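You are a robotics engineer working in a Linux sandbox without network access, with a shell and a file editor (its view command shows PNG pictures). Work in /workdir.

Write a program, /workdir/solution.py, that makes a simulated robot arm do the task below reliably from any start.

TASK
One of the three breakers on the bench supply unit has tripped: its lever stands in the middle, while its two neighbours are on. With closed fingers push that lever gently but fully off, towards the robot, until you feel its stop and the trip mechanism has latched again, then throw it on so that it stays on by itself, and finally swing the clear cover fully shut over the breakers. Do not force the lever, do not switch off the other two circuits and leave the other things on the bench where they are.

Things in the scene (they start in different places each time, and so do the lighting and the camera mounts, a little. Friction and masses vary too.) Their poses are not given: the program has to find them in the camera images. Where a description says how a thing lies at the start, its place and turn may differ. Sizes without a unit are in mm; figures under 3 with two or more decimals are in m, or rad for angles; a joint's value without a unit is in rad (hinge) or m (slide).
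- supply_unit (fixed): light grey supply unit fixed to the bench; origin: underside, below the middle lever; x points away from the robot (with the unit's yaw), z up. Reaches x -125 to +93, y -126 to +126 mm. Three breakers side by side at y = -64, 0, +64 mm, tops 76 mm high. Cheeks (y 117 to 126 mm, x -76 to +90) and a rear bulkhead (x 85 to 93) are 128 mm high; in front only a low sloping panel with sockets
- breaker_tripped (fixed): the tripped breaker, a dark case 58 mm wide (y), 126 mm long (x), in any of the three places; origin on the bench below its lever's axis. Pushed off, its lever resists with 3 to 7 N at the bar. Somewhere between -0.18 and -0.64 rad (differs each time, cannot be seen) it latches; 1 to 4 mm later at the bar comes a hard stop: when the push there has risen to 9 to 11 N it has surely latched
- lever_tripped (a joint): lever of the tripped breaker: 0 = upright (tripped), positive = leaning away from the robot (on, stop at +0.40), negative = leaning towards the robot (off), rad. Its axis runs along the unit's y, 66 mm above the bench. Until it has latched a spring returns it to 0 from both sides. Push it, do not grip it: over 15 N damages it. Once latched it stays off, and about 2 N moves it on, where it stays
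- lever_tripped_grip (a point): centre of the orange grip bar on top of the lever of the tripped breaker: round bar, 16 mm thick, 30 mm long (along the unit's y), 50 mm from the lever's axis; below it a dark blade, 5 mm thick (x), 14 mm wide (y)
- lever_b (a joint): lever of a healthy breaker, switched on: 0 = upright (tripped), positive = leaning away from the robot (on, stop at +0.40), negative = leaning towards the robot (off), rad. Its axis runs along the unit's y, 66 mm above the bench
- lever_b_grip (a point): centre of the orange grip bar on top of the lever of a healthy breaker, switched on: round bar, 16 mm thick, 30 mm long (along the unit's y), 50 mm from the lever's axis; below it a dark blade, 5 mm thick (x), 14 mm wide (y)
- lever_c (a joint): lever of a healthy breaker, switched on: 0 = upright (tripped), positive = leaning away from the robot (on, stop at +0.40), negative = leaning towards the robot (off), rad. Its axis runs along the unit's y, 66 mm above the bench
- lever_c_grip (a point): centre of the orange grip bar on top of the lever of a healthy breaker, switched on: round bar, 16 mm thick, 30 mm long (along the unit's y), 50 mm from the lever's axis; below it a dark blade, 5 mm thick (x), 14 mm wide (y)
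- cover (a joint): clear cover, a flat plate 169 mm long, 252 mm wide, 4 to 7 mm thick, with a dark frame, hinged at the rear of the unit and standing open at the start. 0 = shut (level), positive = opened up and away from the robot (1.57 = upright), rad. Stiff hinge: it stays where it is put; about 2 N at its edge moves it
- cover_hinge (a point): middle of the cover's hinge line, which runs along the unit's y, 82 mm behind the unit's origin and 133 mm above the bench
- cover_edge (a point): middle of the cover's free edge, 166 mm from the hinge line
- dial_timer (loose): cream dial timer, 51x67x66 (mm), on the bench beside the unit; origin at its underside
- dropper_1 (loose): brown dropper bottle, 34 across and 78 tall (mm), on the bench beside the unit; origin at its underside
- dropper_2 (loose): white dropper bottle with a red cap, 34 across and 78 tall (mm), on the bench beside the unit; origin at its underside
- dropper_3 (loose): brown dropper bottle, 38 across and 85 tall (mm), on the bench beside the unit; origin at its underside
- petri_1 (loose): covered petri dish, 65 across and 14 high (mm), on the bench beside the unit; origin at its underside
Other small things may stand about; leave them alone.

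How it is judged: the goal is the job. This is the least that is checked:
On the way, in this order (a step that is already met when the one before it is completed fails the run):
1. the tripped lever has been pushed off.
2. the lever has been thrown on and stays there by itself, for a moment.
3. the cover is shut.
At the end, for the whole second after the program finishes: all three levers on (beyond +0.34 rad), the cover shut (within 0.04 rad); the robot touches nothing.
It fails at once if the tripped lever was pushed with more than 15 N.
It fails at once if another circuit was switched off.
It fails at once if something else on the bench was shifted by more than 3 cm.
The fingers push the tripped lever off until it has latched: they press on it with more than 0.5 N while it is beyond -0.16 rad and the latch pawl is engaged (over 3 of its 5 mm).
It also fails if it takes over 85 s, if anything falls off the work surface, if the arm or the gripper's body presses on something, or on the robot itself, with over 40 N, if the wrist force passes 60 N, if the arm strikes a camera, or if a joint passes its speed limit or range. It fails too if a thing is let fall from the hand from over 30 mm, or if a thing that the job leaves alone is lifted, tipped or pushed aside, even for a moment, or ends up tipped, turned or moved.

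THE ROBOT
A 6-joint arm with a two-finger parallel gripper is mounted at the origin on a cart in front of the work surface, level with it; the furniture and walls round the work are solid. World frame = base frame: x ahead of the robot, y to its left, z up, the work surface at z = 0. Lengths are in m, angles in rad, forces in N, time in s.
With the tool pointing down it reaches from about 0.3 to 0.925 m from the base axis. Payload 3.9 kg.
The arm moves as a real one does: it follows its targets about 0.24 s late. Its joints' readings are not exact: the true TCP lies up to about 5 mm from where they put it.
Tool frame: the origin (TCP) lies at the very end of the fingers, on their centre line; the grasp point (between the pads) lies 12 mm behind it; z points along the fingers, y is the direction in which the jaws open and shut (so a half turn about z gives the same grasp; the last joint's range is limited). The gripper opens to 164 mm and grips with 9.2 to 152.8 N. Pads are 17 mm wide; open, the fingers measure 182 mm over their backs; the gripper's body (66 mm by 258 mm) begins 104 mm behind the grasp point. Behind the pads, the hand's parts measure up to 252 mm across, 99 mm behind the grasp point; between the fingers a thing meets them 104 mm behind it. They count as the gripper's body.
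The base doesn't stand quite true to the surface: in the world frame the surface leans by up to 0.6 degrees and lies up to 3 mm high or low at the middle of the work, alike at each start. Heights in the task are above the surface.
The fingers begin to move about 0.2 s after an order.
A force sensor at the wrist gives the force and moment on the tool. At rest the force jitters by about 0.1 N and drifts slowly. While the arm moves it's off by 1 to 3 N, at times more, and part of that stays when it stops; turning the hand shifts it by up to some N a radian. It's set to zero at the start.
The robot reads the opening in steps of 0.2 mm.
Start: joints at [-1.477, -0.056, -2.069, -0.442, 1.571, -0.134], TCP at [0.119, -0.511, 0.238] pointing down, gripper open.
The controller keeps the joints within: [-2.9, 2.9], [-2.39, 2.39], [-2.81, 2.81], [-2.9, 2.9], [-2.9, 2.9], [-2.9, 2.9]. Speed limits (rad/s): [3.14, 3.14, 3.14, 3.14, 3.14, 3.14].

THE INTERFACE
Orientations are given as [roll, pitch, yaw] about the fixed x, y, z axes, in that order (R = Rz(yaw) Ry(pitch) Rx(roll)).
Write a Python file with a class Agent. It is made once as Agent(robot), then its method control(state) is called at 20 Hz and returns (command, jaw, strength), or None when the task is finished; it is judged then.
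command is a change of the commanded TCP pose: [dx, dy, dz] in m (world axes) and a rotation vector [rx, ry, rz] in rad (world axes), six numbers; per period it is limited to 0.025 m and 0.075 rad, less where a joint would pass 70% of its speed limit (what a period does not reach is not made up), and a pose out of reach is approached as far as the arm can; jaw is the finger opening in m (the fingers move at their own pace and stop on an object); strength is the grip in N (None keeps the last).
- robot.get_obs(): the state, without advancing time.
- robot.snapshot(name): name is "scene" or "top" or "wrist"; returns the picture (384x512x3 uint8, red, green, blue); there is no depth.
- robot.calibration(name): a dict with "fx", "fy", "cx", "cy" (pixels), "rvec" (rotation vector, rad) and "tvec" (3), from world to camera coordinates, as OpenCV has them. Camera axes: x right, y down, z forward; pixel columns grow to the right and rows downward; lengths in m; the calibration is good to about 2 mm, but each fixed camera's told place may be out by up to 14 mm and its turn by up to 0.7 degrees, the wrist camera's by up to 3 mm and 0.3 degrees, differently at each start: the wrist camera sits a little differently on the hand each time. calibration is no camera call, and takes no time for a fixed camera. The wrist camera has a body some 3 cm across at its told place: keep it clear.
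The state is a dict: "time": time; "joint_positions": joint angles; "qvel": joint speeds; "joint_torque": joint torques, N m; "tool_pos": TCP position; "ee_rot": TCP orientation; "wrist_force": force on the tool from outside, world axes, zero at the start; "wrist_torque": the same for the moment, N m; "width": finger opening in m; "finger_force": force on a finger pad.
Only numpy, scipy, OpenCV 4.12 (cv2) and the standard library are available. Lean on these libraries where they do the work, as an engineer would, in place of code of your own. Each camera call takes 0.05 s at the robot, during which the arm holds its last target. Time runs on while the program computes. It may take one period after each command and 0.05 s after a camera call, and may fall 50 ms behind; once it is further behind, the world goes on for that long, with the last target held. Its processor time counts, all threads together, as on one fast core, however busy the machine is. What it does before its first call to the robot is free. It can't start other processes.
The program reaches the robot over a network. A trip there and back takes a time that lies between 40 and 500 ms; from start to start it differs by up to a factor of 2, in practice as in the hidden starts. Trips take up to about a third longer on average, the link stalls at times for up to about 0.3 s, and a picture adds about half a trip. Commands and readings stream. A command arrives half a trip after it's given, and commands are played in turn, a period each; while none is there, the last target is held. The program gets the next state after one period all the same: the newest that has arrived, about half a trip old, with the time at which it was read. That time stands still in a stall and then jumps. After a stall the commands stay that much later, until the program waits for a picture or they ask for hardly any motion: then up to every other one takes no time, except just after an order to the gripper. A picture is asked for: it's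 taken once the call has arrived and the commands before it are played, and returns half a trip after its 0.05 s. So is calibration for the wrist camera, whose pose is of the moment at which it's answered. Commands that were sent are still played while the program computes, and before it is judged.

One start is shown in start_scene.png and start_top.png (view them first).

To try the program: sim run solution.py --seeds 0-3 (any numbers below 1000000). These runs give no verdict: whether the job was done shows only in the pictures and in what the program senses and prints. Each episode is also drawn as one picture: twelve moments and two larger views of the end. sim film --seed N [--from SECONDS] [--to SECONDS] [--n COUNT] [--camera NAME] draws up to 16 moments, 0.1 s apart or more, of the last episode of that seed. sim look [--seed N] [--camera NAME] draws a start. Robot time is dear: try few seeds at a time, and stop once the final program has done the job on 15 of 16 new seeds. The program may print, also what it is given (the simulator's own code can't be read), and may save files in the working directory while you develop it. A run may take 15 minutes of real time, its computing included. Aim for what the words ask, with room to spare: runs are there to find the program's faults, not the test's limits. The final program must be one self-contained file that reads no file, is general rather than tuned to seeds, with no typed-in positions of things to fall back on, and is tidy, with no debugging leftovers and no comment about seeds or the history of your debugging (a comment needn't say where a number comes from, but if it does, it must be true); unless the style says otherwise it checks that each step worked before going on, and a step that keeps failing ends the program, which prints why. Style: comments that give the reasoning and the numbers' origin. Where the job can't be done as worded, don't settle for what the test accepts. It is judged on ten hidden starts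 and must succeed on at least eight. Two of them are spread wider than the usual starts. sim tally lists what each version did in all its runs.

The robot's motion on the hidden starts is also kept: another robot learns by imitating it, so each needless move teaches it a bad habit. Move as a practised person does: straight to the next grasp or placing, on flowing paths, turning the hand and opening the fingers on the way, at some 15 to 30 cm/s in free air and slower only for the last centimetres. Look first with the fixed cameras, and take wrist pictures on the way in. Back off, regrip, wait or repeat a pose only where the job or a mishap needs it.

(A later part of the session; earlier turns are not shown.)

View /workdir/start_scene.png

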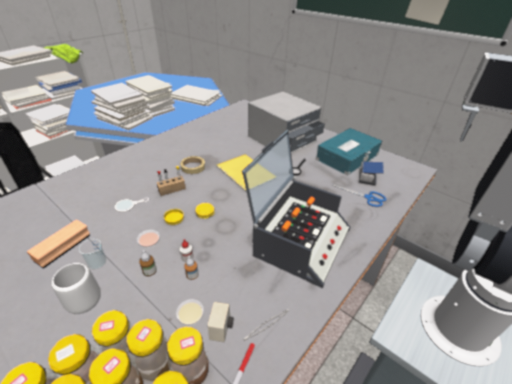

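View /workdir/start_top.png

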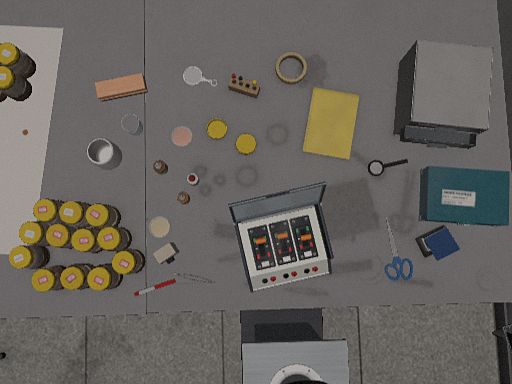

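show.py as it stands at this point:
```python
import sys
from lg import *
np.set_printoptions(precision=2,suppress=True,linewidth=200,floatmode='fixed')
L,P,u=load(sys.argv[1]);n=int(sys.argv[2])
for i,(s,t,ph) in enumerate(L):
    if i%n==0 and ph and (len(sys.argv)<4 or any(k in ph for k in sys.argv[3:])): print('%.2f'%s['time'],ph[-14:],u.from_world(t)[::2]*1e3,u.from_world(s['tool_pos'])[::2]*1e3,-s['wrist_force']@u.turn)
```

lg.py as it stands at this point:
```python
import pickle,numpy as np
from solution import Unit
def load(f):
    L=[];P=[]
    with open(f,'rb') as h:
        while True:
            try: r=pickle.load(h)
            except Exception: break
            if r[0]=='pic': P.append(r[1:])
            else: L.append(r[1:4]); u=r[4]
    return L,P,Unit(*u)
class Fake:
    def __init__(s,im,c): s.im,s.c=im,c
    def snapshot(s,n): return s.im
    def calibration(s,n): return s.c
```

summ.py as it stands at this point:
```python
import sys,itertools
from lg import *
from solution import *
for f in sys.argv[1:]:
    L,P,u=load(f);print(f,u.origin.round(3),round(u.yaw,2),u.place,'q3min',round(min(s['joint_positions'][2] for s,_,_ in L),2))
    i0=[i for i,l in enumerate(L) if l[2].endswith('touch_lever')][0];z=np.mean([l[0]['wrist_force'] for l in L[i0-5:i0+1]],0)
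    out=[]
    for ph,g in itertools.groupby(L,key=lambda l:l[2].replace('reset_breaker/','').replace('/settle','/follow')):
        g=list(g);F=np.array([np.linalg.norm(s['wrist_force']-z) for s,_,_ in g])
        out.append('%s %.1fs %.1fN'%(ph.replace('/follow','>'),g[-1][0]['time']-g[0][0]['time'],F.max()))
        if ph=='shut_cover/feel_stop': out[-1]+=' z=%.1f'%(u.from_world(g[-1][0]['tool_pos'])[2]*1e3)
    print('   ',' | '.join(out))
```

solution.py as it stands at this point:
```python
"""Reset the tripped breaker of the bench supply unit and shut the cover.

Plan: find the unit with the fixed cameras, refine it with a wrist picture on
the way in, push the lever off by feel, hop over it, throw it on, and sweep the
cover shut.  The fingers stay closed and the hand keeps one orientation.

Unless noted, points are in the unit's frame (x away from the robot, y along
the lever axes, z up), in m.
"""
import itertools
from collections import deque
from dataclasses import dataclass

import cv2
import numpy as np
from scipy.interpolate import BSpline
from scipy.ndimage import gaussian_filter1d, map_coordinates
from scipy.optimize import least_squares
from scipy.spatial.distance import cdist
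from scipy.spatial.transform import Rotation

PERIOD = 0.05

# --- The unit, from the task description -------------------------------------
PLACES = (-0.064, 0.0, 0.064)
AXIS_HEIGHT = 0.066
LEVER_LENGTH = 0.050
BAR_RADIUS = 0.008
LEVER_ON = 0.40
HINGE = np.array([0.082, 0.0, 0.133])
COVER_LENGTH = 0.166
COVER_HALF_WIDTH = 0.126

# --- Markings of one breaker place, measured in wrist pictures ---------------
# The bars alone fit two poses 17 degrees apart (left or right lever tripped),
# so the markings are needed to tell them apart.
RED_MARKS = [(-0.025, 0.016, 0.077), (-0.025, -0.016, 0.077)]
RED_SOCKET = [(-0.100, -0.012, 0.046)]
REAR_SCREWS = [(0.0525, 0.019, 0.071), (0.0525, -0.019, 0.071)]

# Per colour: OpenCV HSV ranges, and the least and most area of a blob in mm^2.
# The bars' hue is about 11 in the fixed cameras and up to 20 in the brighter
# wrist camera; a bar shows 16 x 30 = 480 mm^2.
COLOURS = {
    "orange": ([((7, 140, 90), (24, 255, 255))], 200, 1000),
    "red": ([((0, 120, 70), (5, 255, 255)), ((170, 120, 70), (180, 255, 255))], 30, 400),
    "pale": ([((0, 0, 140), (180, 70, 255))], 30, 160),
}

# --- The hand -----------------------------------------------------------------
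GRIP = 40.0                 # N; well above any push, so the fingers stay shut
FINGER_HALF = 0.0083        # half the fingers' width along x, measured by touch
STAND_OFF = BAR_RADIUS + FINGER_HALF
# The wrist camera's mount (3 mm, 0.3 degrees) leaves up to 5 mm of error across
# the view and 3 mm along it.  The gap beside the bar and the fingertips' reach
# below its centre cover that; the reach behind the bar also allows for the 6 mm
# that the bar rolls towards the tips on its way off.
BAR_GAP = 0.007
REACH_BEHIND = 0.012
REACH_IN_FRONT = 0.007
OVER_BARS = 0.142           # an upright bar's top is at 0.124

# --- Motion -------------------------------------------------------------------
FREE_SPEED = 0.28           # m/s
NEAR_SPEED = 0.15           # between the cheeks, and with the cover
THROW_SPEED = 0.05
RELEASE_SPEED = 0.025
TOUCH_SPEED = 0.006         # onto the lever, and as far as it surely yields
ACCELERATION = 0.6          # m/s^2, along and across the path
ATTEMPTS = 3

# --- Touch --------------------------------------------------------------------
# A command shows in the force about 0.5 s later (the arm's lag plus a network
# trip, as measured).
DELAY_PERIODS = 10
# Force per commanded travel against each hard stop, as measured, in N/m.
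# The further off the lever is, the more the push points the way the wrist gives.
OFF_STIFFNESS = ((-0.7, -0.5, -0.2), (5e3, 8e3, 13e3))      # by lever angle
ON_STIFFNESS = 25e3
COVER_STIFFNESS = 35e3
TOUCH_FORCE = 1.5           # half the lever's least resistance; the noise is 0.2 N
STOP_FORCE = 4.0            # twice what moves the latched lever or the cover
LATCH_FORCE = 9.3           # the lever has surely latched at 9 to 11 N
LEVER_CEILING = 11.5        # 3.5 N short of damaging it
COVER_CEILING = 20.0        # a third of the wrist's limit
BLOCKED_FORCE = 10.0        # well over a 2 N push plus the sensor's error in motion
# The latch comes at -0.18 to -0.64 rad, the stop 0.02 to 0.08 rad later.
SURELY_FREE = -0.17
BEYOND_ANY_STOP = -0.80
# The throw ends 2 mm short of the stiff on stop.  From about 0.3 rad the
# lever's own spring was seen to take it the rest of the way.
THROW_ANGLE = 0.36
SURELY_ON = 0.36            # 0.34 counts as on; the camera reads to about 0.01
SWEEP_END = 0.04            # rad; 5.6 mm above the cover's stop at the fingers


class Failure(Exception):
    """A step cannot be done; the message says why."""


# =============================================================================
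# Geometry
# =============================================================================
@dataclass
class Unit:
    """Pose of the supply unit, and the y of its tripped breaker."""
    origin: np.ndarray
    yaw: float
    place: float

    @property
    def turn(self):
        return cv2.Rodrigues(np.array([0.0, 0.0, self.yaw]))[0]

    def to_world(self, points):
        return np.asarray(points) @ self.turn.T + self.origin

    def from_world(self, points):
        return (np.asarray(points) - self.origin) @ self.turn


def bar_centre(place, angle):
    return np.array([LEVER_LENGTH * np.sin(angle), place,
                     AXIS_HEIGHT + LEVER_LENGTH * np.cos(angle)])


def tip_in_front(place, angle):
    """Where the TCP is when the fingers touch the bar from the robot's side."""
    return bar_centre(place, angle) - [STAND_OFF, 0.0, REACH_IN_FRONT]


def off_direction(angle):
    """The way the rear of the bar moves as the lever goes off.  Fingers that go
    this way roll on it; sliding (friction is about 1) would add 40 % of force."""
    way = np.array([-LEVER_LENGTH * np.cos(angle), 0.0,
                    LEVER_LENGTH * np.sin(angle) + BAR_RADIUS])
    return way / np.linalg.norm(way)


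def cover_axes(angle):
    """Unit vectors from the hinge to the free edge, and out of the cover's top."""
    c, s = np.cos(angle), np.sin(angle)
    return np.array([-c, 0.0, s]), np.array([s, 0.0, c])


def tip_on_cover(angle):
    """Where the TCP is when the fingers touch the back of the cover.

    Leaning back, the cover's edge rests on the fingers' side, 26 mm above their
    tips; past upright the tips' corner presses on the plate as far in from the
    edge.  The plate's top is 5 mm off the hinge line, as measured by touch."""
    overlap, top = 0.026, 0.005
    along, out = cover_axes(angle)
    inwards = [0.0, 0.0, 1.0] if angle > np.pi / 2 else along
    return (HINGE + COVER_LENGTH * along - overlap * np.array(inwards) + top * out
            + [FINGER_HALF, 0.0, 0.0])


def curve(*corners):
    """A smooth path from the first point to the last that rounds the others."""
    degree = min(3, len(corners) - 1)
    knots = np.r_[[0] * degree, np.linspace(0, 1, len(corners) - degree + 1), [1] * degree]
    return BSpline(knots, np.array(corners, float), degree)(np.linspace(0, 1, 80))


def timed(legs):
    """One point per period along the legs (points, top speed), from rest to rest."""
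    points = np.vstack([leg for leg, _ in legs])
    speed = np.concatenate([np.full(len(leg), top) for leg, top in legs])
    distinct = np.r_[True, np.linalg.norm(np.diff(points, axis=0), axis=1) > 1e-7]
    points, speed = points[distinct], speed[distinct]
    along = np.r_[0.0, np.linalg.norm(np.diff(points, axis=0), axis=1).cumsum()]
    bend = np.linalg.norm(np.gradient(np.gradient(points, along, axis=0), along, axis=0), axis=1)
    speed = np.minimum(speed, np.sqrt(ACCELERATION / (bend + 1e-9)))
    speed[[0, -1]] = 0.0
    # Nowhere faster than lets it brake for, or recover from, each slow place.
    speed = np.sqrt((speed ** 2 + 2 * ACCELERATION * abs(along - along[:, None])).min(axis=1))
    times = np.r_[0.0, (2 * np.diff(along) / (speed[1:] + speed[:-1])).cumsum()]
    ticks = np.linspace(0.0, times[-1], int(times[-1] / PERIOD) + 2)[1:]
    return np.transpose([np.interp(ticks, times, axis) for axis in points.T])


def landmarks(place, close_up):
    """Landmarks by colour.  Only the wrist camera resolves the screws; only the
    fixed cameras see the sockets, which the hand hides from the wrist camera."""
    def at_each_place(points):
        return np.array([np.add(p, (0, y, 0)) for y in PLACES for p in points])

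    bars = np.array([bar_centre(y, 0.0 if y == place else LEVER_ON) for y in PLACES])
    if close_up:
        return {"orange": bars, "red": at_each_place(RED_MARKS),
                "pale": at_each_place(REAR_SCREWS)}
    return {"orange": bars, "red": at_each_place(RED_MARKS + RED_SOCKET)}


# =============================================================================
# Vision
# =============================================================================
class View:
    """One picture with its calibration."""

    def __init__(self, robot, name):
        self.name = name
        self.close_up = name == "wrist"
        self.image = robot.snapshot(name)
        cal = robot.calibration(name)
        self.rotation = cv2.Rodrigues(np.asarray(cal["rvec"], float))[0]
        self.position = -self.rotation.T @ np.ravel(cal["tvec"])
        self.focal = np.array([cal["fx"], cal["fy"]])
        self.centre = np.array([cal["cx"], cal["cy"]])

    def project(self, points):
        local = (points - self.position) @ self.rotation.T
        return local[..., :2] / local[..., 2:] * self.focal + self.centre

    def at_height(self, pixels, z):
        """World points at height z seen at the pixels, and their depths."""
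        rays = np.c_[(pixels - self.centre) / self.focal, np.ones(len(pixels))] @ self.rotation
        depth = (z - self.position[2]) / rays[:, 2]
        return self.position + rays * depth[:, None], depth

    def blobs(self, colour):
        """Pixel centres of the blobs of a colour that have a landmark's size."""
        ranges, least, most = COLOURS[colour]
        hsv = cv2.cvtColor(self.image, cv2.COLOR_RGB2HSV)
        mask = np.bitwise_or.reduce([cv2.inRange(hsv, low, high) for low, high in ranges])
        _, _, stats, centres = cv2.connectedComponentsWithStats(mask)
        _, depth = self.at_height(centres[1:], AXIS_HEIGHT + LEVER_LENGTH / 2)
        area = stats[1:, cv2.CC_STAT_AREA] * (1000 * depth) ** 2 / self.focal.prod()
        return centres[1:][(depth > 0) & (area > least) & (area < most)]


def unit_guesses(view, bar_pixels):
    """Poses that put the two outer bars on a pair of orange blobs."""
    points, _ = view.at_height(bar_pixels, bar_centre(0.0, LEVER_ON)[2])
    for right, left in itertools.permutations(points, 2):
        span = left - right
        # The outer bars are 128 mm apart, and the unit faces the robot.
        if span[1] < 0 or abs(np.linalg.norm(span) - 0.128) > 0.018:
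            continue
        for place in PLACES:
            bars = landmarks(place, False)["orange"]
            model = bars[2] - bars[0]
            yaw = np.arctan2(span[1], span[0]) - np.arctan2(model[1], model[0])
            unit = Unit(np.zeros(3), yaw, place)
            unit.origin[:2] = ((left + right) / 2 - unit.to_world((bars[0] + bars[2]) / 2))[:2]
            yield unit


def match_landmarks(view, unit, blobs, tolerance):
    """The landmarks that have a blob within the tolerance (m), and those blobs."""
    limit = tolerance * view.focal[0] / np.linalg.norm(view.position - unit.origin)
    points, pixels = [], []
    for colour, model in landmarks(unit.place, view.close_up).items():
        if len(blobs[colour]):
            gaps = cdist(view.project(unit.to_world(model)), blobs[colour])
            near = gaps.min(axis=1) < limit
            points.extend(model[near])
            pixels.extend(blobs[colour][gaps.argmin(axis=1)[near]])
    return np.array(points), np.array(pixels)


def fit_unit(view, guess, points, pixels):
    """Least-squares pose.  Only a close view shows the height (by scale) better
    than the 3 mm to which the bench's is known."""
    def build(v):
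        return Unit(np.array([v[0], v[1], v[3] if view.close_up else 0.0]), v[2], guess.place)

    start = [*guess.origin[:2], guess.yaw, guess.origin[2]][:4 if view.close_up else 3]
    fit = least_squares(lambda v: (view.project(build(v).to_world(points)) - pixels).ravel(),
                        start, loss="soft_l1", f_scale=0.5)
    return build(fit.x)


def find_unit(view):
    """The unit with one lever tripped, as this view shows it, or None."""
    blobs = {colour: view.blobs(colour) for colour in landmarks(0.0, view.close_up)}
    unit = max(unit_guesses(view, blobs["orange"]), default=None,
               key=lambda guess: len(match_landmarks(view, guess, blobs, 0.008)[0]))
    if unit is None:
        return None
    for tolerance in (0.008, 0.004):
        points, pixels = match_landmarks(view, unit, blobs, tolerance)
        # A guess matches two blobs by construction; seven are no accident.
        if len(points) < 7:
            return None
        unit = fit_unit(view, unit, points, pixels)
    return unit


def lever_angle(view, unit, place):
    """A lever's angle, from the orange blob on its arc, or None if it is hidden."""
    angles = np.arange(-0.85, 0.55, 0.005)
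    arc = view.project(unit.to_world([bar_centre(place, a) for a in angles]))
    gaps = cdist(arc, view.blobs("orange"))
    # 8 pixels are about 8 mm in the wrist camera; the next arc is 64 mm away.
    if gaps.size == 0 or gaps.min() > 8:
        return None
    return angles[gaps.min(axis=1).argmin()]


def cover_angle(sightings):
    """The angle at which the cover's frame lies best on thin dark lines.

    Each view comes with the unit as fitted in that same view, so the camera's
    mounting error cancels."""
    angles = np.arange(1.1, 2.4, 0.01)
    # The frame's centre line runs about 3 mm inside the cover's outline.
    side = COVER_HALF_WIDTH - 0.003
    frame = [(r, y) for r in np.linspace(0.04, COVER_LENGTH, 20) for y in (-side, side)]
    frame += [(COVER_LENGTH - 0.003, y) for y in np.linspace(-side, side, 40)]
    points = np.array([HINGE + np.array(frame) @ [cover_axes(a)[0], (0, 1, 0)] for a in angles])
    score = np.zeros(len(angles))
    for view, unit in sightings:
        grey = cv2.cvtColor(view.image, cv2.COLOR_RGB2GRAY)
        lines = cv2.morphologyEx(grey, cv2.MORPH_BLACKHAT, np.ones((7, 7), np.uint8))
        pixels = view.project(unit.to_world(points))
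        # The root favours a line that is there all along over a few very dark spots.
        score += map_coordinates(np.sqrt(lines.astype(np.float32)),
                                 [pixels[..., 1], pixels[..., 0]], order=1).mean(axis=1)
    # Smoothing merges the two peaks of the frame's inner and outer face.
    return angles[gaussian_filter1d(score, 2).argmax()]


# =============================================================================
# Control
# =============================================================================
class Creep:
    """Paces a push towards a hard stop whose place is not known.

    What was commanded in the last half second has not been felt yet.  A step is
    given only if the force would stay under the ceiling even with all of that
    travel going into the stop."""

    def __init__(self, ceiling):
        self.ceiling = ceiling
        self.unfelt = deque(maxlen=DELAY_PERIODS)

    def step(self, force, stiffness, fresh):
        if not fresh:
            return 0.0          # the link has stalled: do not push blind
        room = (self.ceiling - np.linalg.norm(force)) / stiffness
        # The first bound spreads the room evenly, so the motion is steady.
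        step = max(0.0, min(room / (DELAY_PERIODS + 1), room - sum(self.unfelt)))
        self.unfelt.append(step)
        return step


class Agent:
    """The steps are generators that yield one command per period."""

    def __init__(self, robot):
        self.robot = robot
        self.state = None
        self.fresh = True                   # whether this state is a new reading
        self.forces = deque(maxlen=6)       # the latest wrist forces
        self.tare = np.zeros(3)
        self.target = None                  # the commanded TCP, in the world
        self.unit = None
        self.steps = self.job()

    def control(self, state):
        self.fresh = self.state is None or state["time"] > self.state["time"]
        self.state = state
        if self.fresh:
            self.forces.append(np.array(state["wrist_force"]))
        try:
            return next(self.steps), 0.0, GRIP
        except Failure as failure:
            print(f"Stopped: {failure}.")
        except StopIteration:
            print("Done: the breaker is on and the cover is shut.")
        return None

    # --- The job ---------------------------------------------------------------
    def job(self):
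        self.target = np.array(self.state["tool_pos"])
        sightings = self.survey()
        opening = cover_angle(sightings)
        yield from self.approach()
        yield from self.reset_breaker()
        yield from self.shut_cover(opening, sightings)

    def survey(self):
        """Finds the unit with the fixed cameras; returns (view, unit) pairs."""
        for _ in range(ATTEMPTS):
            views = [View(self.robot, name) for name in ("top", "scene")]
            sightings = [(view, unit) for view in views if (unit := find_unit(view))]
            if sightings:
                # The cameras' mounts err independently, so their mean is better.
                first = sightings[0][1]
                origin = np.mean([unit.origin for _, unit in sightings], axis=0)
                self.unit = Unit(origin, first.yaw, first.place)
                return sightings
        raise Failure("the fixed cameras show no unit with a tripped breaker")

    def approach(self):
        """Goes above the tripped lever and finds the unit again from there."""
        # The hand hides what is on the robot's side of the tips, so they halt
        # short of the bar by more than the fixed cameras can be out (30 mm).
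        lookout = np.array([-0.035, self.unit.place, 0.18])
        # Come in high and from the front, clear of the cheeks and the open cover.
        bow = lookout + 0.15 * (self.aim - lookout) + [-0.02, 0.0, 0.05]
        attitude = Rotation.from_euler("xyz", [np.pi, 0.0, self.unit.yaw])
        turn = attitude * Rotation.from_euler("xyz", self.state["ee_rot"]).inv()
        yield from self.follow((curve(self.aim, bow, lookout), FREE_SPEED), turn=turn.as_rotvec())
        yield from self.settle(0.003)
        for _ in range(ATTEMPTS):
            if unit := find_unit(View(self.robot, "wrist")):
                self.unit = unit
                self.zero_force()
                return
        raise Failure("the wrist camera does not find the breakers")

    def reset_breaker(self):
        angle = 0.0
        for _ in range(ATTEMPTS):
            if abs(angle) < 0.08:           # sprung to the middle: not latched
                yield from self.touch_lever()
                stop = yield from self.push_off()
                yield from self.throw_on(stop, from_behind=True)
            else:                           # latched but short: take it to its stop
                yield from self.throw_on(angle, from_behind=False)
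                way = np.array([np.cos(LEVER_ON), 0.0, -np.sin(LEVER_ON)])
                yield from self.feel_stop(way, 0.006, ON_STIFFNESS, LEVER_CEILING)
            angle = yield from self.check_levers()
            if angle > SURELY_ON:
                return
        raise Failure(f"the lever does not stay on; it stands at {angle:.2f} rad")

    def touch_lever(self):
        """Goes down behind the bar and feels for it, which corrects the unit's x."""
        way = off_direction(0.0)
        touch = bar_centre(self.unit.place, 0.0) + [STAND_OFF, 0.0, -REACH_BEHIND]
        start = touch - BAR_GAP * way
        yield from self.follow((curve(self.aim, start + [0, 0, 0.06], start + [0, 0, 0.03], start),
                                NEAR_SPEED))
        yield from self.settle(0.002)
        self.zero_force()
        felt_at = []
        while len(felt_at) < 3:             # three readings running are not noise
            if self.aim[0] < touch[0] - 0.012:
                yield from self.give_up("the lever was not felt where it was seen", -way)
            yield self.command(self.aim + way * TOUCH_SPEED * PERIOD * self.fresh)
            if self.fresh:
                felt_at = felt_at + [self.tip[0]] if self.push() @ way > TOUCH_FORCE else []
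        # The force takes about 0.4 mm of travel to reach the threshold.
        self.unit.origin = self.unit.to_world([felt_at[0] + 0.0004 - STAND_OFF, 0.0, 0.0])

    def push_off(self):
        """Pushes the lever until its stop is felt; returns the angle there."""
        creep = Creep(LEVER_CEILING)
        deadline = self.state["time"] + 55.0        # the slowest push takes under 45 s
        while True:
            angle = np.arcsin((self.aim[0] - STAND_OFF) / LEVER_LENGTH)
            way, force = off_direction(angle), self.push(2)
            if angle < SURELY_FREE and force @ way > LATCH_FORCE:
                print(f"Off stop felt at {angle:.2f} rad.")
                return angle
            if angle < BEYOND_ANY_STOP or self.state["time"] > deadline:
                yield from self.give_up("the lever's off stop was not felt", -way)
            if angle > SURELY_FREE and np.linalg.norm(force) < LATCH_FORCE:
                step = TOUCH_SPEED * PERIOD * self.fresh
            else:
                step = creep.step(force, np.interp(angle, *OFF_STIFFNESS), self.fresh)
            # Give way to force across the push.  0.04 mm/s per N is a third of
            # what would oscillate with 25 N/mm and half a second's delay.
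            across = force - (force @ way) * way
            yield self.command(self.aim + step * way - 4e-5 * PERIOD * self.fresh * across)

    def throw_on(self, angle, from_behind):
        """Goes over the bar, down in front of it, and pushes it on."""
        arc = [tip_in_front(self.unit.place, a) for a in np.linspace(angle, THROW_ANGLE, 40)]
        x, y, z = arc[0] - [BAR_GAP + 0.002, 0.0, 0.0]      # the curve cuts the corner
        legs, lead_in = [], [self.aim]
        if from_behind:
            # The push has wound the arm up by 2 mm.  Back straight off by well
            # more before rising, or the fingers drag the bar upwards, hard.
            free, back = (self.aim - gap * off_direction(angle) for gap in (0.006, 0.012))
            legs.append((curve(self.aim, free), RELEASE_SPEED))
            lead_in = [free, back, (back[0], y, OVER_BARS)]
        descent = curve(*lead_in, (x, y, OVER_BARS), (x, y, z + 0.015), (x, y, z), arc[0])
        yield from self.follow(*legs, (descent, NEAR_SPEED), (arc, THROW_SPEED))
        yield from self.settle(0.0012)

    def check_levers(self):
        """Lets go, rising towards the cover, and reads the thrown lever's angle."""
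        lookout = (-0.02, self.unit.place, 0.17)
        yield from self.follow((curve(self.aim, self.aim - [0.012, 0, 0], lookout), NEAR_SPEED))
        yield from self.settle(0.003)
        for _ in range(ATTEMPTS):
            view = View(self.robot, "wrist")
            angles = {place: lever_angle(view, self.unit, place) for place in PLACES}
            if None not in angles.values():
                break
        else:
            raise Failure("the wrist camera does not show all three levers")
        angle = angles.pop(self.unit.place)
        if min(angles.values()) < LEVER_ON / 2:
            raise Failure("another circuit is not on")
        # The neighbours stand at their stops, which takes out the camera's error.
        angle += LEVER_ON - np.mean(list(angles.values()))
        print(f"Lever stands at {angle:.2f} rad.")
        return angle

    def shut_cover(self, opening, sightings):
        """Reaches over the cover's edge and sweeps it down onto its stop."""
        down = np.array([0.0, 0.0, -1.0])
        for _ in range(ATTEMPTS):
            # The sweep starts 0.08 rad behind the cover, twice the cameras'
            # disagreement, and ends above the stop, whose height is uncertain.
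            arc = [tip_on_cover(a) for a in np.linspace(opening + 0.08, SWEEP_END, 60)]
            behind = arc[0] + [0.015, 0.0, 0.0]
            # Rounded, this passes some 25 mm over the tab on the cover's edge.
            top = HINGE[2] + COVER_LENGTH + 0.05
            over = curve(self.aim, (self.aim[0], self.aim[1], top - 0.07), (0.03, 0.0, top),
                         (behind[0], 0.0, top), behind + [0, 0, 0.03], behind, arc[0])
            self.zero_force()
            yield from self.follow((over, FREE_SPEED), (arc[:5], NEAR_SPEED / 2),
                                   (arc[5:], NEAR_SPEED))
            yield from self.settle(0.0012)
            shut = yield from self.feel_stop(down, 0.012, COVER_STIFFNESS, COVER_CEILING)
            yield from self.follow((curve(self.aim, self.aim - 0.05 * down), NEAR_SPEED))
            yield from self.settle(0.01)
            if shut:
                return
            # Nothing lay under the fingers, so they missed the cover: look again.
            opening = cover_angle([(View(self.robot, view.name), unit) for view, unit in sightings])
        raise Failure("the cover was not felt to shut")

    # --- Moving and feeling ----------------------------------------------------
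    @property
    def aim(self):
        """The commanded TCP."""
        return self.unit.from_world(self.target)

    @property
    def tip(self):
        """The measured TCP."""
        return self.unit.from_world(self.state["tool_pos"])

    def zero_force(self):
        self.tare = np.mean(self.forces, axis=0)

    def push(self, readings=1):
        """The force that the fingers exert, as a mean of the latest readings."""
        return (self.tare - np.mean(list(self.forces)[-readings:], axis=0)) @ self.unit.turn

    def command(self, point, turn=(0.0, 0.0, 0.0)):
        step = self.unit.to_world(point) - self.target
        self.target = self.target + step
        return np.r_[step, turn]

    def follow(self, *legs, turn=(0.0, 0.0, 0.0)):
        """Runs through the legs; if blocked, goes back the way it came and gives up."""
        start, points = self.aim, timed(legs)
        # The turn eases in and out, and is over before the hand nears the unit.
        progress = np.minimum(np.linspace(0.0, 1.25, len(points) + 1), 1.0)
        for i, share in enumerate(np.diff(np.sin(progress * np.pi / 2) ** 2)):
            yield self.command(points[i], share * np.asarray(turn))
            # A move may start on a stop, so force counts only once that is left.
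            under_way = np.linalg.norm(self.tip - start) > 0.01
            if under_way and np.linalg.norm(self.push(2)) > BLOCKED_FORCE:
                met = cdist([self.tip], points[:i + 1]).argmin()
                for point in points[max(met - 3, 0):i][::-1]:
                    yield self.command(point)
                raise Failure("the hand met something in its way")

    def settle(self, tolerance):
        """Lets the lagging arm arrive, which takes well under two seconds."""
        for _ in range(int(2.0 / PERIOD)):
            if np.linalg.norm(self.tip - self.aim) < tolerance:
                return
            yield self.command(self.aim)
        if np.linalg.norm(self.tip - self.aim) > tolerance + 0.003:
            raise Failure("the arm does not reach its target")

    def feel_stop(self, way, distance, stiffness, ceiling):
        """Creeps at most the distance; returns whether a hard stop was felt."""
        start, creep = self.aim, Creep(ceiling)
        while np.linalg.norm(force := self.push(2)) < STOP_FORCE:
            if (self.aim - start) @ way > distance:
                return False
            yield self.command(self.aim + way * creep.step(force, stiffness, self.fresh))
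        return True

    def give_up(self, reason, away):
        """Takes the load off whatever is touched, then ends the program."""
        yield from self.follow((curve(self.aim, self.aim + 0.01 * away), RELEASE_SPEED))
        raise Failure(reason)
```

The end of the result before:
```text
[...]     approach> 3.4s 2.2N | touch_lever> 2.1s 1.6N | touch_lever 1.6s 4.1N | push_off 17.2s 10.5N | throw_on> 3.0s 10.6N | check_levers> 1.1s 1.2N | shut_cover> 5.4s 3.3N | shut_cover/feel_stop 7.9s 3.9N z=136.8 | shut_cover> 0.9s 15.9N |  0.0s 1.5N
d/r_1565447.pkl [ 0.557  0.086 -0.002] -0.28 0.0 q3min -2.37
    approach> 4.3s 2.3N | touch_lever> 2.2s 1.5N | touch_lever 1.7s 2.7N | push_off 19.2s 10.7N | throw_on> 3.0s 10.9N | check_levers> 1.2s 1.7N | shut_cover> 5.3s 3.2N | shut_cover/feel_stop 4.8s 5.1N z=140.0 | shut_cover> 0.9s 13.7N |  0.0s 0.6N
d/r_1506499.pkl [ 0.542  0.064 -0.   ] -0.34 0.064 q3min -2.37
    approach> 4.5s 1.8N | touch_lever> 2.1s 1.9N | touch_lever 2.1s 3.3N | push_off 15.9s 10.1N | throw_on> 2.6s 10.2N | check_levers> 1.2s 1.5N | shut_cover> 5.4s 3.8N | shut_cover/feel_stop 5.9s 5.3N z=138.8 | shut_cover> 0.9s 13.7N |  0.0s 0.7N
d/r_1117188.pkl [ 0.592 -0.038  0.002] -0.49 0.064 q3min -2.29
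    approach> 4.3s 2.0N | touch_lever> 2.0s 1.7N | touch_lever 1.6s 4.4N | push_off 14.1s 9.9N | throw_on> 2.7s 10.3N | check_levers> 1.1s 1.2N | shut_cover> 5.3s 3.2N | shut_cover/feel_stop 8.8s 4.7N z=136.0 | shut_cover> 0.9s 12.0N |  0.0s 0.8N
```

```bash
cd /workdir; python3 show.py d/r_1117188.pkl 6 push_off; python3 show.py d/r_1565447.pkl 8 push_off | tail -32;  python3 show.py d/r_1391803.pkl 5 push_off | tail -18; python3 show.py d/r_1117188.pkl 2 throw check
cat > t2.py <<'E'
import glob,sys
from lg import *
from solution import *
T=[]
for f in sys.argv[1:] or sorted(glob.glob('d/r_*.pkl')):
    L,P,u=load(f)
    w=[p for p in P if p[0]=='wrist'];v=View(Fake(*w[0][1:]),'wrist');u0=find_unit(v)
    b={c:v.blobs(c) for c in COLOURS};X,px=match_landmarks(v,u0,b,.004)
    g=[l for l in L if l[2]=='shut_cover/feel_stop']
    S=[(vv:=View(Fake(*p[1:]),p[0]),find_unit(vv)) for p in P[:2]]
    print(f,u.origin.round(3),round(u.yaw,2),'dx %.1f'%(u0.from_world(u.origin)[0]*1e3),'z %.1f'%(u.origin[2]*1e3),'stop', (u.from_world(g[-1][0]['tool_pos'])[2]*1e3).round(1) if g else None,'world',(g[-1][0]['tool_pos'][2]*1e3).round(1) if g else None,len(X),np.abs(v.project(u0.to_world(X))-px).max().round(2),[(cover_angle([s]).round(2).item(),int(1e3*np.linalg.norm(s[1].origin-u.origin)),s[1].place==u.place) if s[1] else None for s in S])
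E
python3 t2.py
```

```bash
cd /workdir; cp $(grep 'seed 6 drawn' o.txt | grep -o '/workdir.*') m.png
```

View /workdir/m.png

```text
8.22 eaker/push_off [ 10.60 104.50] [ 13.91 104.74] [-4.19 -0.78  3.49]
8.53 eaker/push_off [  8.80 104.51] [ 12.01 104.93] [-4.08 -0.75  3.57]
8.82 eaker/push_off [  7.51 104.48] [ 10.28 105.01] [-4.11 -0.39  2.97]
9.10 eaker/push_off [  7.27 104.44] [  8.63 105.03] [-4.45 -0.29  2.71]
9.43 eaker/push_off [  7.03 104.41] [  7.82 105.00] [-4.77  0.09  2.34]
9.72 eaker/push_off [  6.79 104.37] [  7.55 104.99] [-4.69  0.17  1.76]
10.03 eaker/push_off [  6.56 104.34] [  7.35 105.00] [-5.02  0.25  1.70]
10.32 eaker/push_off [  6.31 104.32] [  7.13 104.99] [-4.77  0.44  1.61]
10.62 eaker/push_off [  6.10 104.29] [  6.91 104.95] [-4.79  0.29  1.41]
10.92 eaker/push_off [  5.84 104.26] [  6.68 104.95] [-4.51  0.42  0.98]
11.22 eaker/push_off [  5.56 104.24] [  6.38 104.90] [-4.25  0.60 -0.25]
11.53 eaker/push_off [  5.28 104.23] [  6.04 104.85] [-4.03  1.09 -1.20]
11.80 eaker/push_off [  4.99 104.23] [  5.76 104.81] [-3.80  0.95 -2.12]
12.12 eaker/push_off [  4.71 104.24] [  5.42 104.74] [-3.07  1.30 -2.49]
12.43 eaker/push_off [  4.56 104.24] [  5.07 104.72] [-2.67  1.35 -3.16]
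12.72 eaker/push_off [  4.26 104.26] [  4.88 104.71] [-2.76  1.00 -2.97]
13.02 eaker/push_off [  3.96 104.26] [  4.63 104.69] [-2.89  0.91 -2.45]
13.31 eaker/push_off [  3.63 104.26] [  4.29 104.67] [-2.57  1.08 -2.57]
13.59 eaker/push_off [  3.28 104.25] [  3.99 104.66] [-2.35  0.77 -2.12]
13.89 eaker/push_off [  2.91 104.24] [  3.64 104.64] [-2.30  0.59 -1.73]
14.22 eaker/push_off [  2.52 104.21] [  3.25 104.63] [-1.51  0.49 -1.39]
14.53 eaker/push_off [  2.09 104.16] [  2.86 104.58] [-1.30  0.48 -1.01]
14.59 eaker/push_off [  1.95 104.15] [  2.76 104.57] [-1.36  0.24 -0.89]
15.12 eaker/push_off [  1.49 104.09] [  2.26 104.57] [-1.21  0.47 -0.12]
15.41 eaker/push_off [  1.04 104.02] [  1.95 104.54] [-1.65  0.11  0.15]
15.71 eaker/push_off [  0.59 103.95] [  1.51 104.48] [-1.72 -0.05  0.64]
16.02 eaker/push_off [  0.20 103.86] [  1.09 104.45] [-2.19 -0.25  1.11]
16.32 eaker/push_off [ -0.22 103.77] [  0.68 104.38] [-2.19 -0.14  1.11]
16.62 eaker/push_off [ -0.65 103.68] [  0.28 104.32] [-2.16  0.03  0.99]
16.93 eaker/push_off [ -1.10 103.58] [ -0.13 104.23] [-2.26  0.14  0.64]
17.20 eaker/push_off [ -1.40 103.51] [ -0.53 104.15] [-2.04  0.23  0.41]
17.52 eaker/push_off [ -1.87 103.40] [ -0.97 104.03] [-1.73  0.17  0.31]
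17.82 eaker/push_off [ -2.36 103.29] [ -1.37 103.95] [-1.84  0.06 -0.12]
18.12 eaker/push_off [ -2.84 103.18] [ -1.80 103.85] [-1.91  0.39 -0.02]
18.43 eaker/push_off [ -3.34 103.05] [ -2.30 103.74] [-1.88  0.02 -0.51]
18.73 eaker/push_off [ -3.83 102.93] [ -2.84 103.60] [-1.66  0.34 -0.87]
18.98 eaker/push_off [ -4.33 102.80] [ -3.18 103.54] [-1.85  0.22 -0.97]
19.32 eaker/push_off [ -4.59 102.72] [ -3.49 103.52] [-4.92 -0.52  0.17]
19.62 eaker/push_off [ -4.78 102.64] [ -3.62 103.56] [-7.34 -1.18  1.74]
19.91 eaker/push_off [ -4.85 102.56] [ -3.70 103.54] [-8.34 -1.64  2.13]
20.15 eaker/push_off [ -4.91 102.50] [ -3.72 103.55] [-8.66 -1.82  2.09]
20.52 eaker/push_off [ -4.97 102.45] [ -3.72 103.55] [-8.67 -1.54  1.83]
20.81 eaker/push_off [ -5.05 102.37] [ -3.71 103.54] [-8.92 -1.36  1.43]
21.10 eaker/push_off [ -5.14 102.30] [ -3.73 103.52] [-9.11 -1.16  1.23]
21.42 eaker/push_off [ -5.24 102.22] [ -3.73 103.52] [-8.99 -1.14  0.97]
21.73 eaker/push_off [ -5.33 102.16] [ -3.75 103.50] [-9.06 -1.08  0.34]
22.00 eaker/push_off [ -5.42 102.09] [ -3.75 103.51] [-8.96 -0.80  0.24]
15.28 eaker/push_off [  1.67 104.33] [  2.43 104.83] [-3.06  0.21  1.49]
15.68 eaker/push_off [  1.13 104.23] [  1.90 104.76] [-2.89  0.35  1.97]
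16.08 eaker/push_off [  0.60 104.11] [  1.42 104.74] [-3.06  0.35  2.09]
16.48 eaker/push_off [  0.06 103.98] [  0.91 104.66] [-3.13  0.53  2.06]
16.88 eaker/push_off [ -0.50 103.85] [  0.41 104.57] [-3.29  0.70  1.48]
17.27 eaker/push_off [ -1.10 103.72] [ -0.12 104.46] [-2.83  0.94  0.38]
17.66 eaker/push_off [ -1.74 103.58] [ -0.70 104.31] [-3.01  0.23 -0.39]
18.08 eaker/push_off [ -2.37 103.45] [ -1.39 104.16] [-2.63  0.21 -1.30]
18.48 eaker/push_off [ -2.99 103.33] [ -2.04 104.02] [-2.91  0.21 -1.35]
18.88 eaker/push_off [ -3.62 103.19] [ -2.68 103.86] [-2.50  0.23 -2.00]
19.23 eaker/push_off [ -4.27 103.04] [ -3.27 103.71] [-2.77 -0.21 -1.77]
19.68 eaker/push_off [ -4.92 102.88] [ -3.98 103.55] [-3.10 -0.22 -1.45]
20.07 eaker/push_off [ -5.59 102.69] [ -4.62 103.39] [-3.24 -0.50 -1.17]
20.47 eaker/push_off [ -6.27 102.49] [ -5.28 103.21] [-3.12 -0.82 -1.23]
20.88 eaker/push_off [ -6.97 102.26] [ -5.99 103.00] [-3.10 -0.54 -0.91]
21.25 eaker/push_off [ -7.72 102.00] [ -6.60 102.79] [-3.26 -0.41 -0.68]
21.68 eaker/push_off [ -8.40 101.74] [ -7.40 102.51] [-3.99 -0.89  0.22]
22.08 eaker/push_off [ -9.07 101.45] [ -8.10 102.23] [-4.08 -0.66  0.60]
22.48 eaker/push_off [ -9.75 101.13] [ -8.74 101.98] [-4.18 -0.66  0.85]
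22.88 eaker/push_off [-10.43 100.80] [ -9.36 101.72] [-4.72 -0.16  1.21]
23.27 eaker/push_off [-11.09 100.46] [ -9.99 101.44] [-5.44  0.08  0.93]
23.65 eaker/push_off [-11.36 100.27] [-10.17 101.44] [-7.90 -0.04  1.78]
24.08 eaker/push_off [-11.59 100.08] [-10.28 101.40] [-9.29 -0.22  1.88]
24.46 eaker/push_off [-11.75  99.91] [-10.31 101.39] [-9.98 -0.47  1.70]
24.88 eaker/push_off [-11.84  99.77] [-10.35 101.36] [-10.36  -0.27   1.56]
25.27 eaker/push_off [-11.96  99.62] [-10.35 101.36] [-10.81  -0.34   1.35]
25.66 eaker/push_off [-12.03  99.49] [-10.37 101.34] [-10.58  -0.20   1.16]
26.08 eaker/push_off [-12.11  99.35] [-10.36 101.34] [-10.97  -0.39   0.83]
26.48 eaker/push_off [-12.18  99.23] [-10.39 101.32] [-10.96  -0.41   1.07]
26.87 eaker/push_off [-12.24  99.10] [-10.40 101.31] [-11.01  -0.40   1.14]
27.24 eaker/push_off [-12.30  98.98] [-10.39 101.32] [-11.09  -0.07   0.98]
27.66 eaker/push_off [-12.35  98.86] [-10.38 101.33] [-11.21  -0.20   0.55]
20.07 eaker/push_off [ -9.38 101.26] [ -8.29 102.10] [-1.94 -0.28 -0.66]
20.27 eaker/push_off [ -9.79 101.10] [ -8.68 101.95] [-1.72  0.08 -0.72]
20.57 eaker/push_off [-10.34 100.86] [ -9.28 101.71] [-1.63  0.29 -0.45]
20.80 eaker/push_off [-10.90 100.62] [ -9.64 101.58] [-1.94  0.05 -0.43]
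21.06 eaker/push_off [-11.44 100.36] [-10.14 101.39] [-2.26  0.13 -0.06]
21.28 eaker/push_off [-12.01 100.09] [-10.69 101.14] [-1.78  0.37 -0.44]
21.57 eaker/push_off [-12.56  99.81] [-11.26 100.88] [-2.58  0.32 -0.61]
21.81 eaker/push_off [-13.09  99.54] [-11.77 100.65] [-2.91  0.09 -0.95]
22.07 eaker/push_off [-13.63  99.25] [-12.34 100.37] [-3.03 -0.10 -0.89]
22.31 eaker/push_off [-14.19  98.94] [-12.94 100.04] [-2.65 -0.08 -1.37]
22.57 eaker/push_off [-14.57  98.72] [-13.24  99.91] [-4.41 -0.16 -1.42]
22.82 eaker/push_off [-14.74  98.60] [-13.41  99.90] [-7.32 -0.41 -0.31]
23.06 eaker/push_off [-14.87  98.48] [-13.50  99.89] [-9.27 -0.74  0.42]
23.32 eaker/push_off [-14.89  98.41] [-13.54  99.87] [-10.11  -0.64   0.16]
23.57 eaker/push_off [-14.94  98.32] [-13.53  99.88] [-10.15  -0.68   0.17]
23.82 eaker/push_off [-15.02  98.23] [-13.54  99.88] [-10.20  -0.81   0.03]
24.04 eaker/push_off [-15.07  98.14] [-13.54  99.87] [-10.14  -0.60  -0.14]
24.31 eaker/push_off [-15.10  98.06] [-13.55  99.87] [-10.29  -0.46   0.01]
22.12 hrow_on/follow [ -4.75 102.29] [ -3.77 103.49] [-9.13 -0.68 -0.11]
22.20 hrow_on/follow [ -2.38 103.01] [ -3.78 103.49] [-9.17 -0.98 -0.14]
22.32 hrow_on/follow [ -0.01 103.74] [ -3.78 103.49] [-9.70 -1.05  0.56]
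22.43 hrow_on/follow [  3.13 106.91] [ -3.79 103.49] [-9.55 -0.95  0.53]
22.51 hrow_on/follow [  4.07 117.07] [ -3.77 103.51] [-9.02 -0.59  0.74]
22.62 hrow_on/follow [ -0.08 129.35] [ -3.44 103.56] [-3.73  0.75  1.21]
22.70 hrow_on/follow [ -8.34 136.94] [ -2.85 103.57] [0.42 0.59 0.27]
22.79 hrow_on/follow [-21.75 140.48] [ -0.97 104.95] [ 0.16 -0.04  0.30]
22.92 hrow_on/follow [-35.82 139.04] [  1.10 111.35] [-0.80 -0.09  1.56]
23.02 hrow_on/follow [-43.91 133.91] [  0.25 121.30] [-0.49  0.74 -0.11]
23.12 hrow_on/follow [-46.91 124.58] [ -3.85 130.63] [-0.69  0.18 -0.66]
23.19 hrow_on/follow [-46.75 112.15] [ -9.58 134.93] [-0.69  0.80 -0.72]
23.32 hrow_on/follow [-43.58 105.57] [-24.99 137.36] [ 0.91 -0.05 -0.70]
23.43 hrow_on/follow [-37.65 104.21] [-34.43 135.05] [ 1.48  0.38 -0.59]
23.52 hrow_on/follow [-33.06 106.11] [-40.30 129.27] [ 1.37  0.18 -0.97]
23.61 hrow_on/follow [-28.31 107.54] [-42.78 122.39] [ 0.91  0.58 -0.59]
23.72 hrow_on/follow [-23.45 108.48] [-43.05 113.91] [1.60 0.83 0.59]
23.81 hrow_on/follow [-18.52 108.95] [-41.46 109.16] [1.51 0.10 0.80]
23.93 hrow_on/follow [-13.56 108.92] [-37.16 107.13] [0.86 0.22 0.42]
24.02 hrow_on/follow [ -8.64 108.41] [-32.26 107.86] [ 0.07 -0.52 -0.20]
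24.12 hrow_on/follow [ -3.78 107.41] [-27.51 108.44] [ 1.78  0.30 -1.05]
24.23 hrow_on/follow [  0.49 106.09] [-22.22 109.02] [ 1.83  0.67 -1.00]
24.32 hrow_on/settle [  1.31 105.79] [-17.72 109.20] [ 1.31 -0.15 -0.86]
24.43 hrow_on/settle [  1.31 105.79] [-12.38 108.97] [ 1.05  0.42 -0.28]
24.52 hrow_on/settle [  1.31 105.79] [ -7.58 108.30] [ 0.81  0.25 -0.32]
24.62 hrow_on/settle [  1.31 105.79] [ -3.77 107.51] [ 0.56 -0.40 -0.31]
24.73 hrow_on/settle [  1.31 105.79] [ -0.98 106.81] [ 0.85  0.52 -0.41]
24.82 hrow_on/settle [  1.31 105.79] [  0.33 106.50] [ 0.73  0.44 -0.32]
24.93 _levers/follow [ -1.28 106.56] [  0.97 106.39] [ 0.51  0.38 -0.25]
25.02 _levers/follow [ -6.36 112.87] [  1.26 106.33] [ 0.56  0.31 -0.06]
25.12 _levers/follow [-11.08 125.25] [  1.40 106.31] [ 0.51  0.18 -0.33]
25.23 _levers/follow [-14.58 139.13] [  1.40 106.32] [ 0.46  0.20 -0.45]
25.32 _levers/follow [-17.31 153.13] [  0.40 107.34] [-0.13  0.53  0.12]
25.38 _levers/follow [-19.09 163.90] [ -1.43 109.16] [-0.17  0.23  0.94]
25.52 _levers/follow [-19.85 168.96] [ -7.04 119.59] [-0.47  0.21  0.73]
25.62 _levers/settle [-20.00 170.00] [-11.53 129.94] [1.06 0.53 0.89]
25.70 _levers/settle [-20.00 170.00] [-13.84 139.18] [ 1.12  0.23 -0.50]
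25.82 _levers/settle [-20.00 170.00] [-16.72 153.42] [ 0.09  0.07 -0.61]
25.88 _levers/settle [-20.00 170.00] [-17.61 158.59] [ 0.67  0.37 -0.87]
26.01 _levers/settle [-20.00 170.00] [-18.87 165.46] [ 0.72  0.32 -0.47]
d/r_1117188.pkl [ 0.592 -0.038  0.002] -0.49 dx 1.3 z 2.1 stop 136.0 world 138.1 15 0.59 [(1.76, 2, True), (1.75, 19, True)]
d/r_1391803.pkl [ 0.479 -0.045  0.002] -0.26 dx 1.0 z 1.6 stop 136.8 world 138.5 15 0.53 [(1.76, 12, True), (1.73, 6, True)]
d/r_1506499.pkl [ 0.542  0.064 -0.   ] -0.34 dx -1.5 z -0.4 stop 138.8 world 138.5 14 1.02 [(1.84, 4, True), (1.82, 10, True)]
d/r_1539073.pkl [0.506 0.059 0.   ] -0.31 dx 2.5 z 0.3 stop None world None 15 0.75 [(1.78, 7, True), (1.75, 9, True)]
d/r_1549184.pkl [0.585 0.006 0.001] 0.34 dx 1.9 z 0.7 stop None world None 15 0.74 [(1.82, 20, True), (1.79, 11, True)]
d/r_1565447.pkl [ 0.557  0.086 -0.002] -0.28 dx 0.3 z -1.6 stop 140.0 world 138.5 15 0.74 [(1.75, 13, True), (1.74, 2, True)]
d/r_1602976.pkl [ 0.474 -0.024 -0.   ] -0.46 dx 2.8 z -0.1 stop 138.6 world 138.5 15 0.75 [(1.8, 13, True), (1.67, 27, True)]
```

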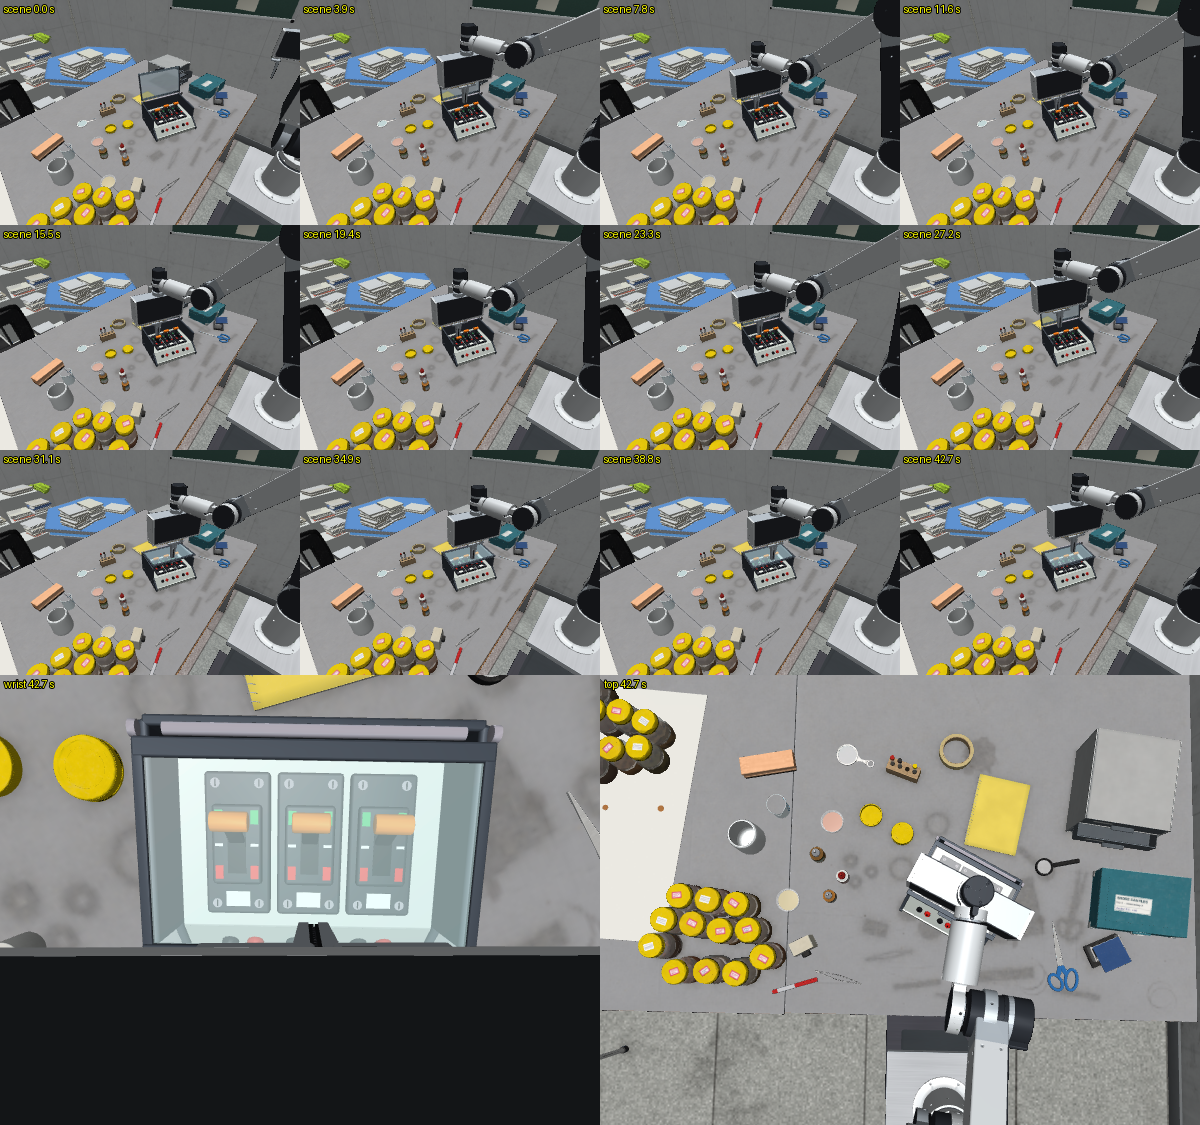

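```bash
cd /workdir; python3 - <<'E'
s=open('solution.py').read()
def rep(a,b):
    global s
    assert s.count(a)==1,(a,s.count(a)); s=s.replace(a,b)
rep("(5e3, 8e3, 13e3)","(6e3, 8e3, 13e3)")
a=s.index("TOUCH_FORCE =");b=s.index("LEVER_CEILING =")
s=s[:a]+'''TOUCH_FORCE = 2.0           # under the lever's least 3 N; the noise is about 0.3 N
STOP_FORCE = 5.0            # well over the 2 N that move the latched lever or the cover
LATCH_FORCE = 9.5           # the lever has surely latched at a push of 9 to 11 N ...
LATCH_FORCE_ALONG = 8.2     # ... of which more must turn it than the 7 N it resists with
'''+s[b:]
rep("SWEEP_END = 0.04            # rad; 5.6 mm above","SWEEP_END = 0.025           # rad; 3.5 mm above")
rep('''                self.unit = unit
''','''                # The camera's height and the bench's are each good to 3 mm: average them.
                unit.origin[2] /= 2
                self.unit = unit
''')
a=s.index("        felt_at = []");b=s.index("    def push_off")
s=s[:a]+'''        free_at, felt_at = self.tip[0], []
        while len(felt_at) < 3:             # three readings running are not noise
            if self.aim[0] < touch[0] - 0.012:
                yield from self.give_up("the lever was not felt where it was seen", -way)
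            yield self.command(self.aim + way * TOUCH_SPEED * PERIOD * self.fresh)
            if self.push() @ way < TOUCH_FORCE:
                free_at, felt_at = self.tip[0], []
            elif self.fresh:
                felt_at.append(self.tip[0])
        # The threshold was crossed between two readings, about 0.4 mm after the touch.
        touched_at = (free_at + felt_at[0]) / 2 + 0.0004
        self.unit.origin = self.unit.to_world([touched_at - STAND_OFF, 0.0, 0.0])

'''+s[b:]
rep("+ 55.0        # the slowest push takes under 45 s","+ 40.0        # 7 N all the way would take 30 s")
rep('''            if angle < SURELY_FREE and force @ way > LATCH_FORCE:
''','''            firm = np.linalg.norm(force) > LATCH_FORCE
            if angle < SURELY_FREE and firm and force @ way > LATCH_FORCE_ALONG:
''')
rep("if angle > SURELY_FREE and np.linalg.norm(force) < LATCH_FORCE:","if angle > SURELY_FREE and not firm:")
open('solution.py','w').write(s)
E
cat > t3.py <<'E'
import glob,sys
from lg import *
from solution import *
for f in sys.argv[1:] or sorted(glob.glob('d/r_*.pkl')):
    L,P,u=load(f)
    S=[(vv:=View(Fake(*p[1:]),p[0]),find_unit(vv)) for p in P[:2]];a=cover_angle([s for s in S if s[1]])
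    C=u.to_world([HINGE+r*cover_axes(a)[0]+[0,y,0] for r in np.linspace(0,.178,20) for y in np.linspace(-.126,.126,25)])
    body=cam=fin=1
    for s,t,ph in L:
        if ph.startswith('shut') and u.from_world(s['tool_pos'])[0]>.1 and s['tool_pos'][2]<.285: break
        q=Rotation.from_euler('xyz',s['ee_rot']).inv().apply(C-s['tool_pos'])
        box=lambda c,h:np.linalg.norm(np.maximum(abs(q-c)-h,0),axis=1).min()
        body=min(body,box([0,0,-.18],[.033,.129,.069]));cam=min(cam,box([.067,-.008,-.234],[.015]*3));fin=min(fin,box([0,0,-.06],[.0085,.02,.06]))
    I=[i for i,l in enumerate(L) if l[2].endswith('touch_lever')];z=np.mean([l[0]['wrist_force'] for l in L[I[0]-5:I[0]+1]],0)
    F=np.array([(z-L[i][0]['wrist_force'])@u.turn@off_direction(0) for i in I[:-7]])
    V=np.linalg.norm(np.diff([l[1] for l in L],axis=0),axis=1)*20
    print(f,'clear mm: body %.0f cam %.0f fingers %.0f'%(body*1e3,cam*1e3,fin*1e3),'pre-touch mean %.2f max %.2f'%(F.mean(),F.max()),'vmax %.2f'%V.max())
E
python3 t3.py
cat > fault.py <<'E'

_A=Agent
class Agent(_A):
    n=0;k=0
    def push_off(self):
        self.n+=1
        g=super().push_off()
        if self.n>1: return (yield from g)
        for c in g:
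            yield c
            if self.aim[0]<0.005: return -0.23
    def throw_on(self,angle,from_behind):
        global THROW_ANGLE
        self.k+=1; THROW_ANGLE=0.17 if self.k==2 else 0.36
        yield from super().throw_on(angle,from_behind)
    def shut_cover(self,o,s):
        yield from super().shut_cover(1.3,s)
E
cat solution.py fault.py dev_tail.py > devf.py; sim run devf.py --seeds 6 | tee o.txt; python3 summ.py d/r_1117188.pkl
```

```text
d/r_1117188.pkl clear mm: body 40 cam 19 fingers 26 pre-touch mean -0.05 max 0.24 vmax 0.28
d/r_1391803.pkl clear mm: body 40 cam 17 fingers 26 pre-touch mean -0.08 max 0.24 vmax 0.28
d/r_1506499.pkl clear mm: body 45 cam 29 fingers 25 pre-touch mean -0.17 max 0.20 vmax 0.28
d/r_1539073.pkl clear mm: body 43 cam 21 fingers 52 pre-touch mean -0.01 max 0.36 vmax 0.28
d/r_1549184.pkl clear mm: body 46 cam 27 fingers 52 pre-touch mean -0.29 max 0.15 vmax 0.28
d/r_1565447.pkl clear mm: body 39 cam 15 fingers 27 pre-touch mean 0.20 max 0.53 vmax 0.28
d/r_1602976.pkl clear mm: body 44 cam 24 fingers 25 pre-touch mean 0.07 max 0.38 vmax 0.28
seed 6: ran (73.87 s)
  peaks (forces smoothed over 0.04 s; joint_speed as a share of its limit): {'wrist_N': 11.91, 'joint_speed': 0.27}
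  printed:
    log d/r_1117188.pkl
    Lever stands at -0.01 rad.
    Off stop felt at -0.45 rad.
    Lever stands at 0.18 rad.
    Lever stands at 0.40 rad.
    Done: the breaker is on and the cover is shut.
seed 6 drawn, picture: /workdir/pics/film_17_6.png
1 run
d/r_1117188.pkl [ 0.592 -0.038  0.001] -0.49 0.064 q3min -2.29
    approach> 4.3s 2.0N | touch_lever> 2.0s 1.7N | touch_lever 1.6s 4.4N | push_off 3.9s 6.2N | throw_on/throw_on> 2.6s 5.7N | check_levers> 1.3s 3.6N | touch_lever> 2.1s 1.5N | touch_lever 1.8s 3.1N | push_off/push_off 12.5s 9.6N | throw_on/throw_on> 2.5s 9.8N | check_levers> 1.1s 1.5N | throw_on/throw_on> 2.1s 1.5N | feel_stop 2.7s 5.2N | check_levers> 1.1s 8.1N | shut_cover/shut_cover> 4.7s 2.3N | shut_cover/shut_cover/feel_stop 12.4s 0.8N | shut_cover/shut_cover> 6.3s 3.5N | shut_cover/shut_cover/feel_stop 5.7s 5.5N | shut_cover/shut_cover> 0.8s 12.4N |  0.0s 1.0N
```

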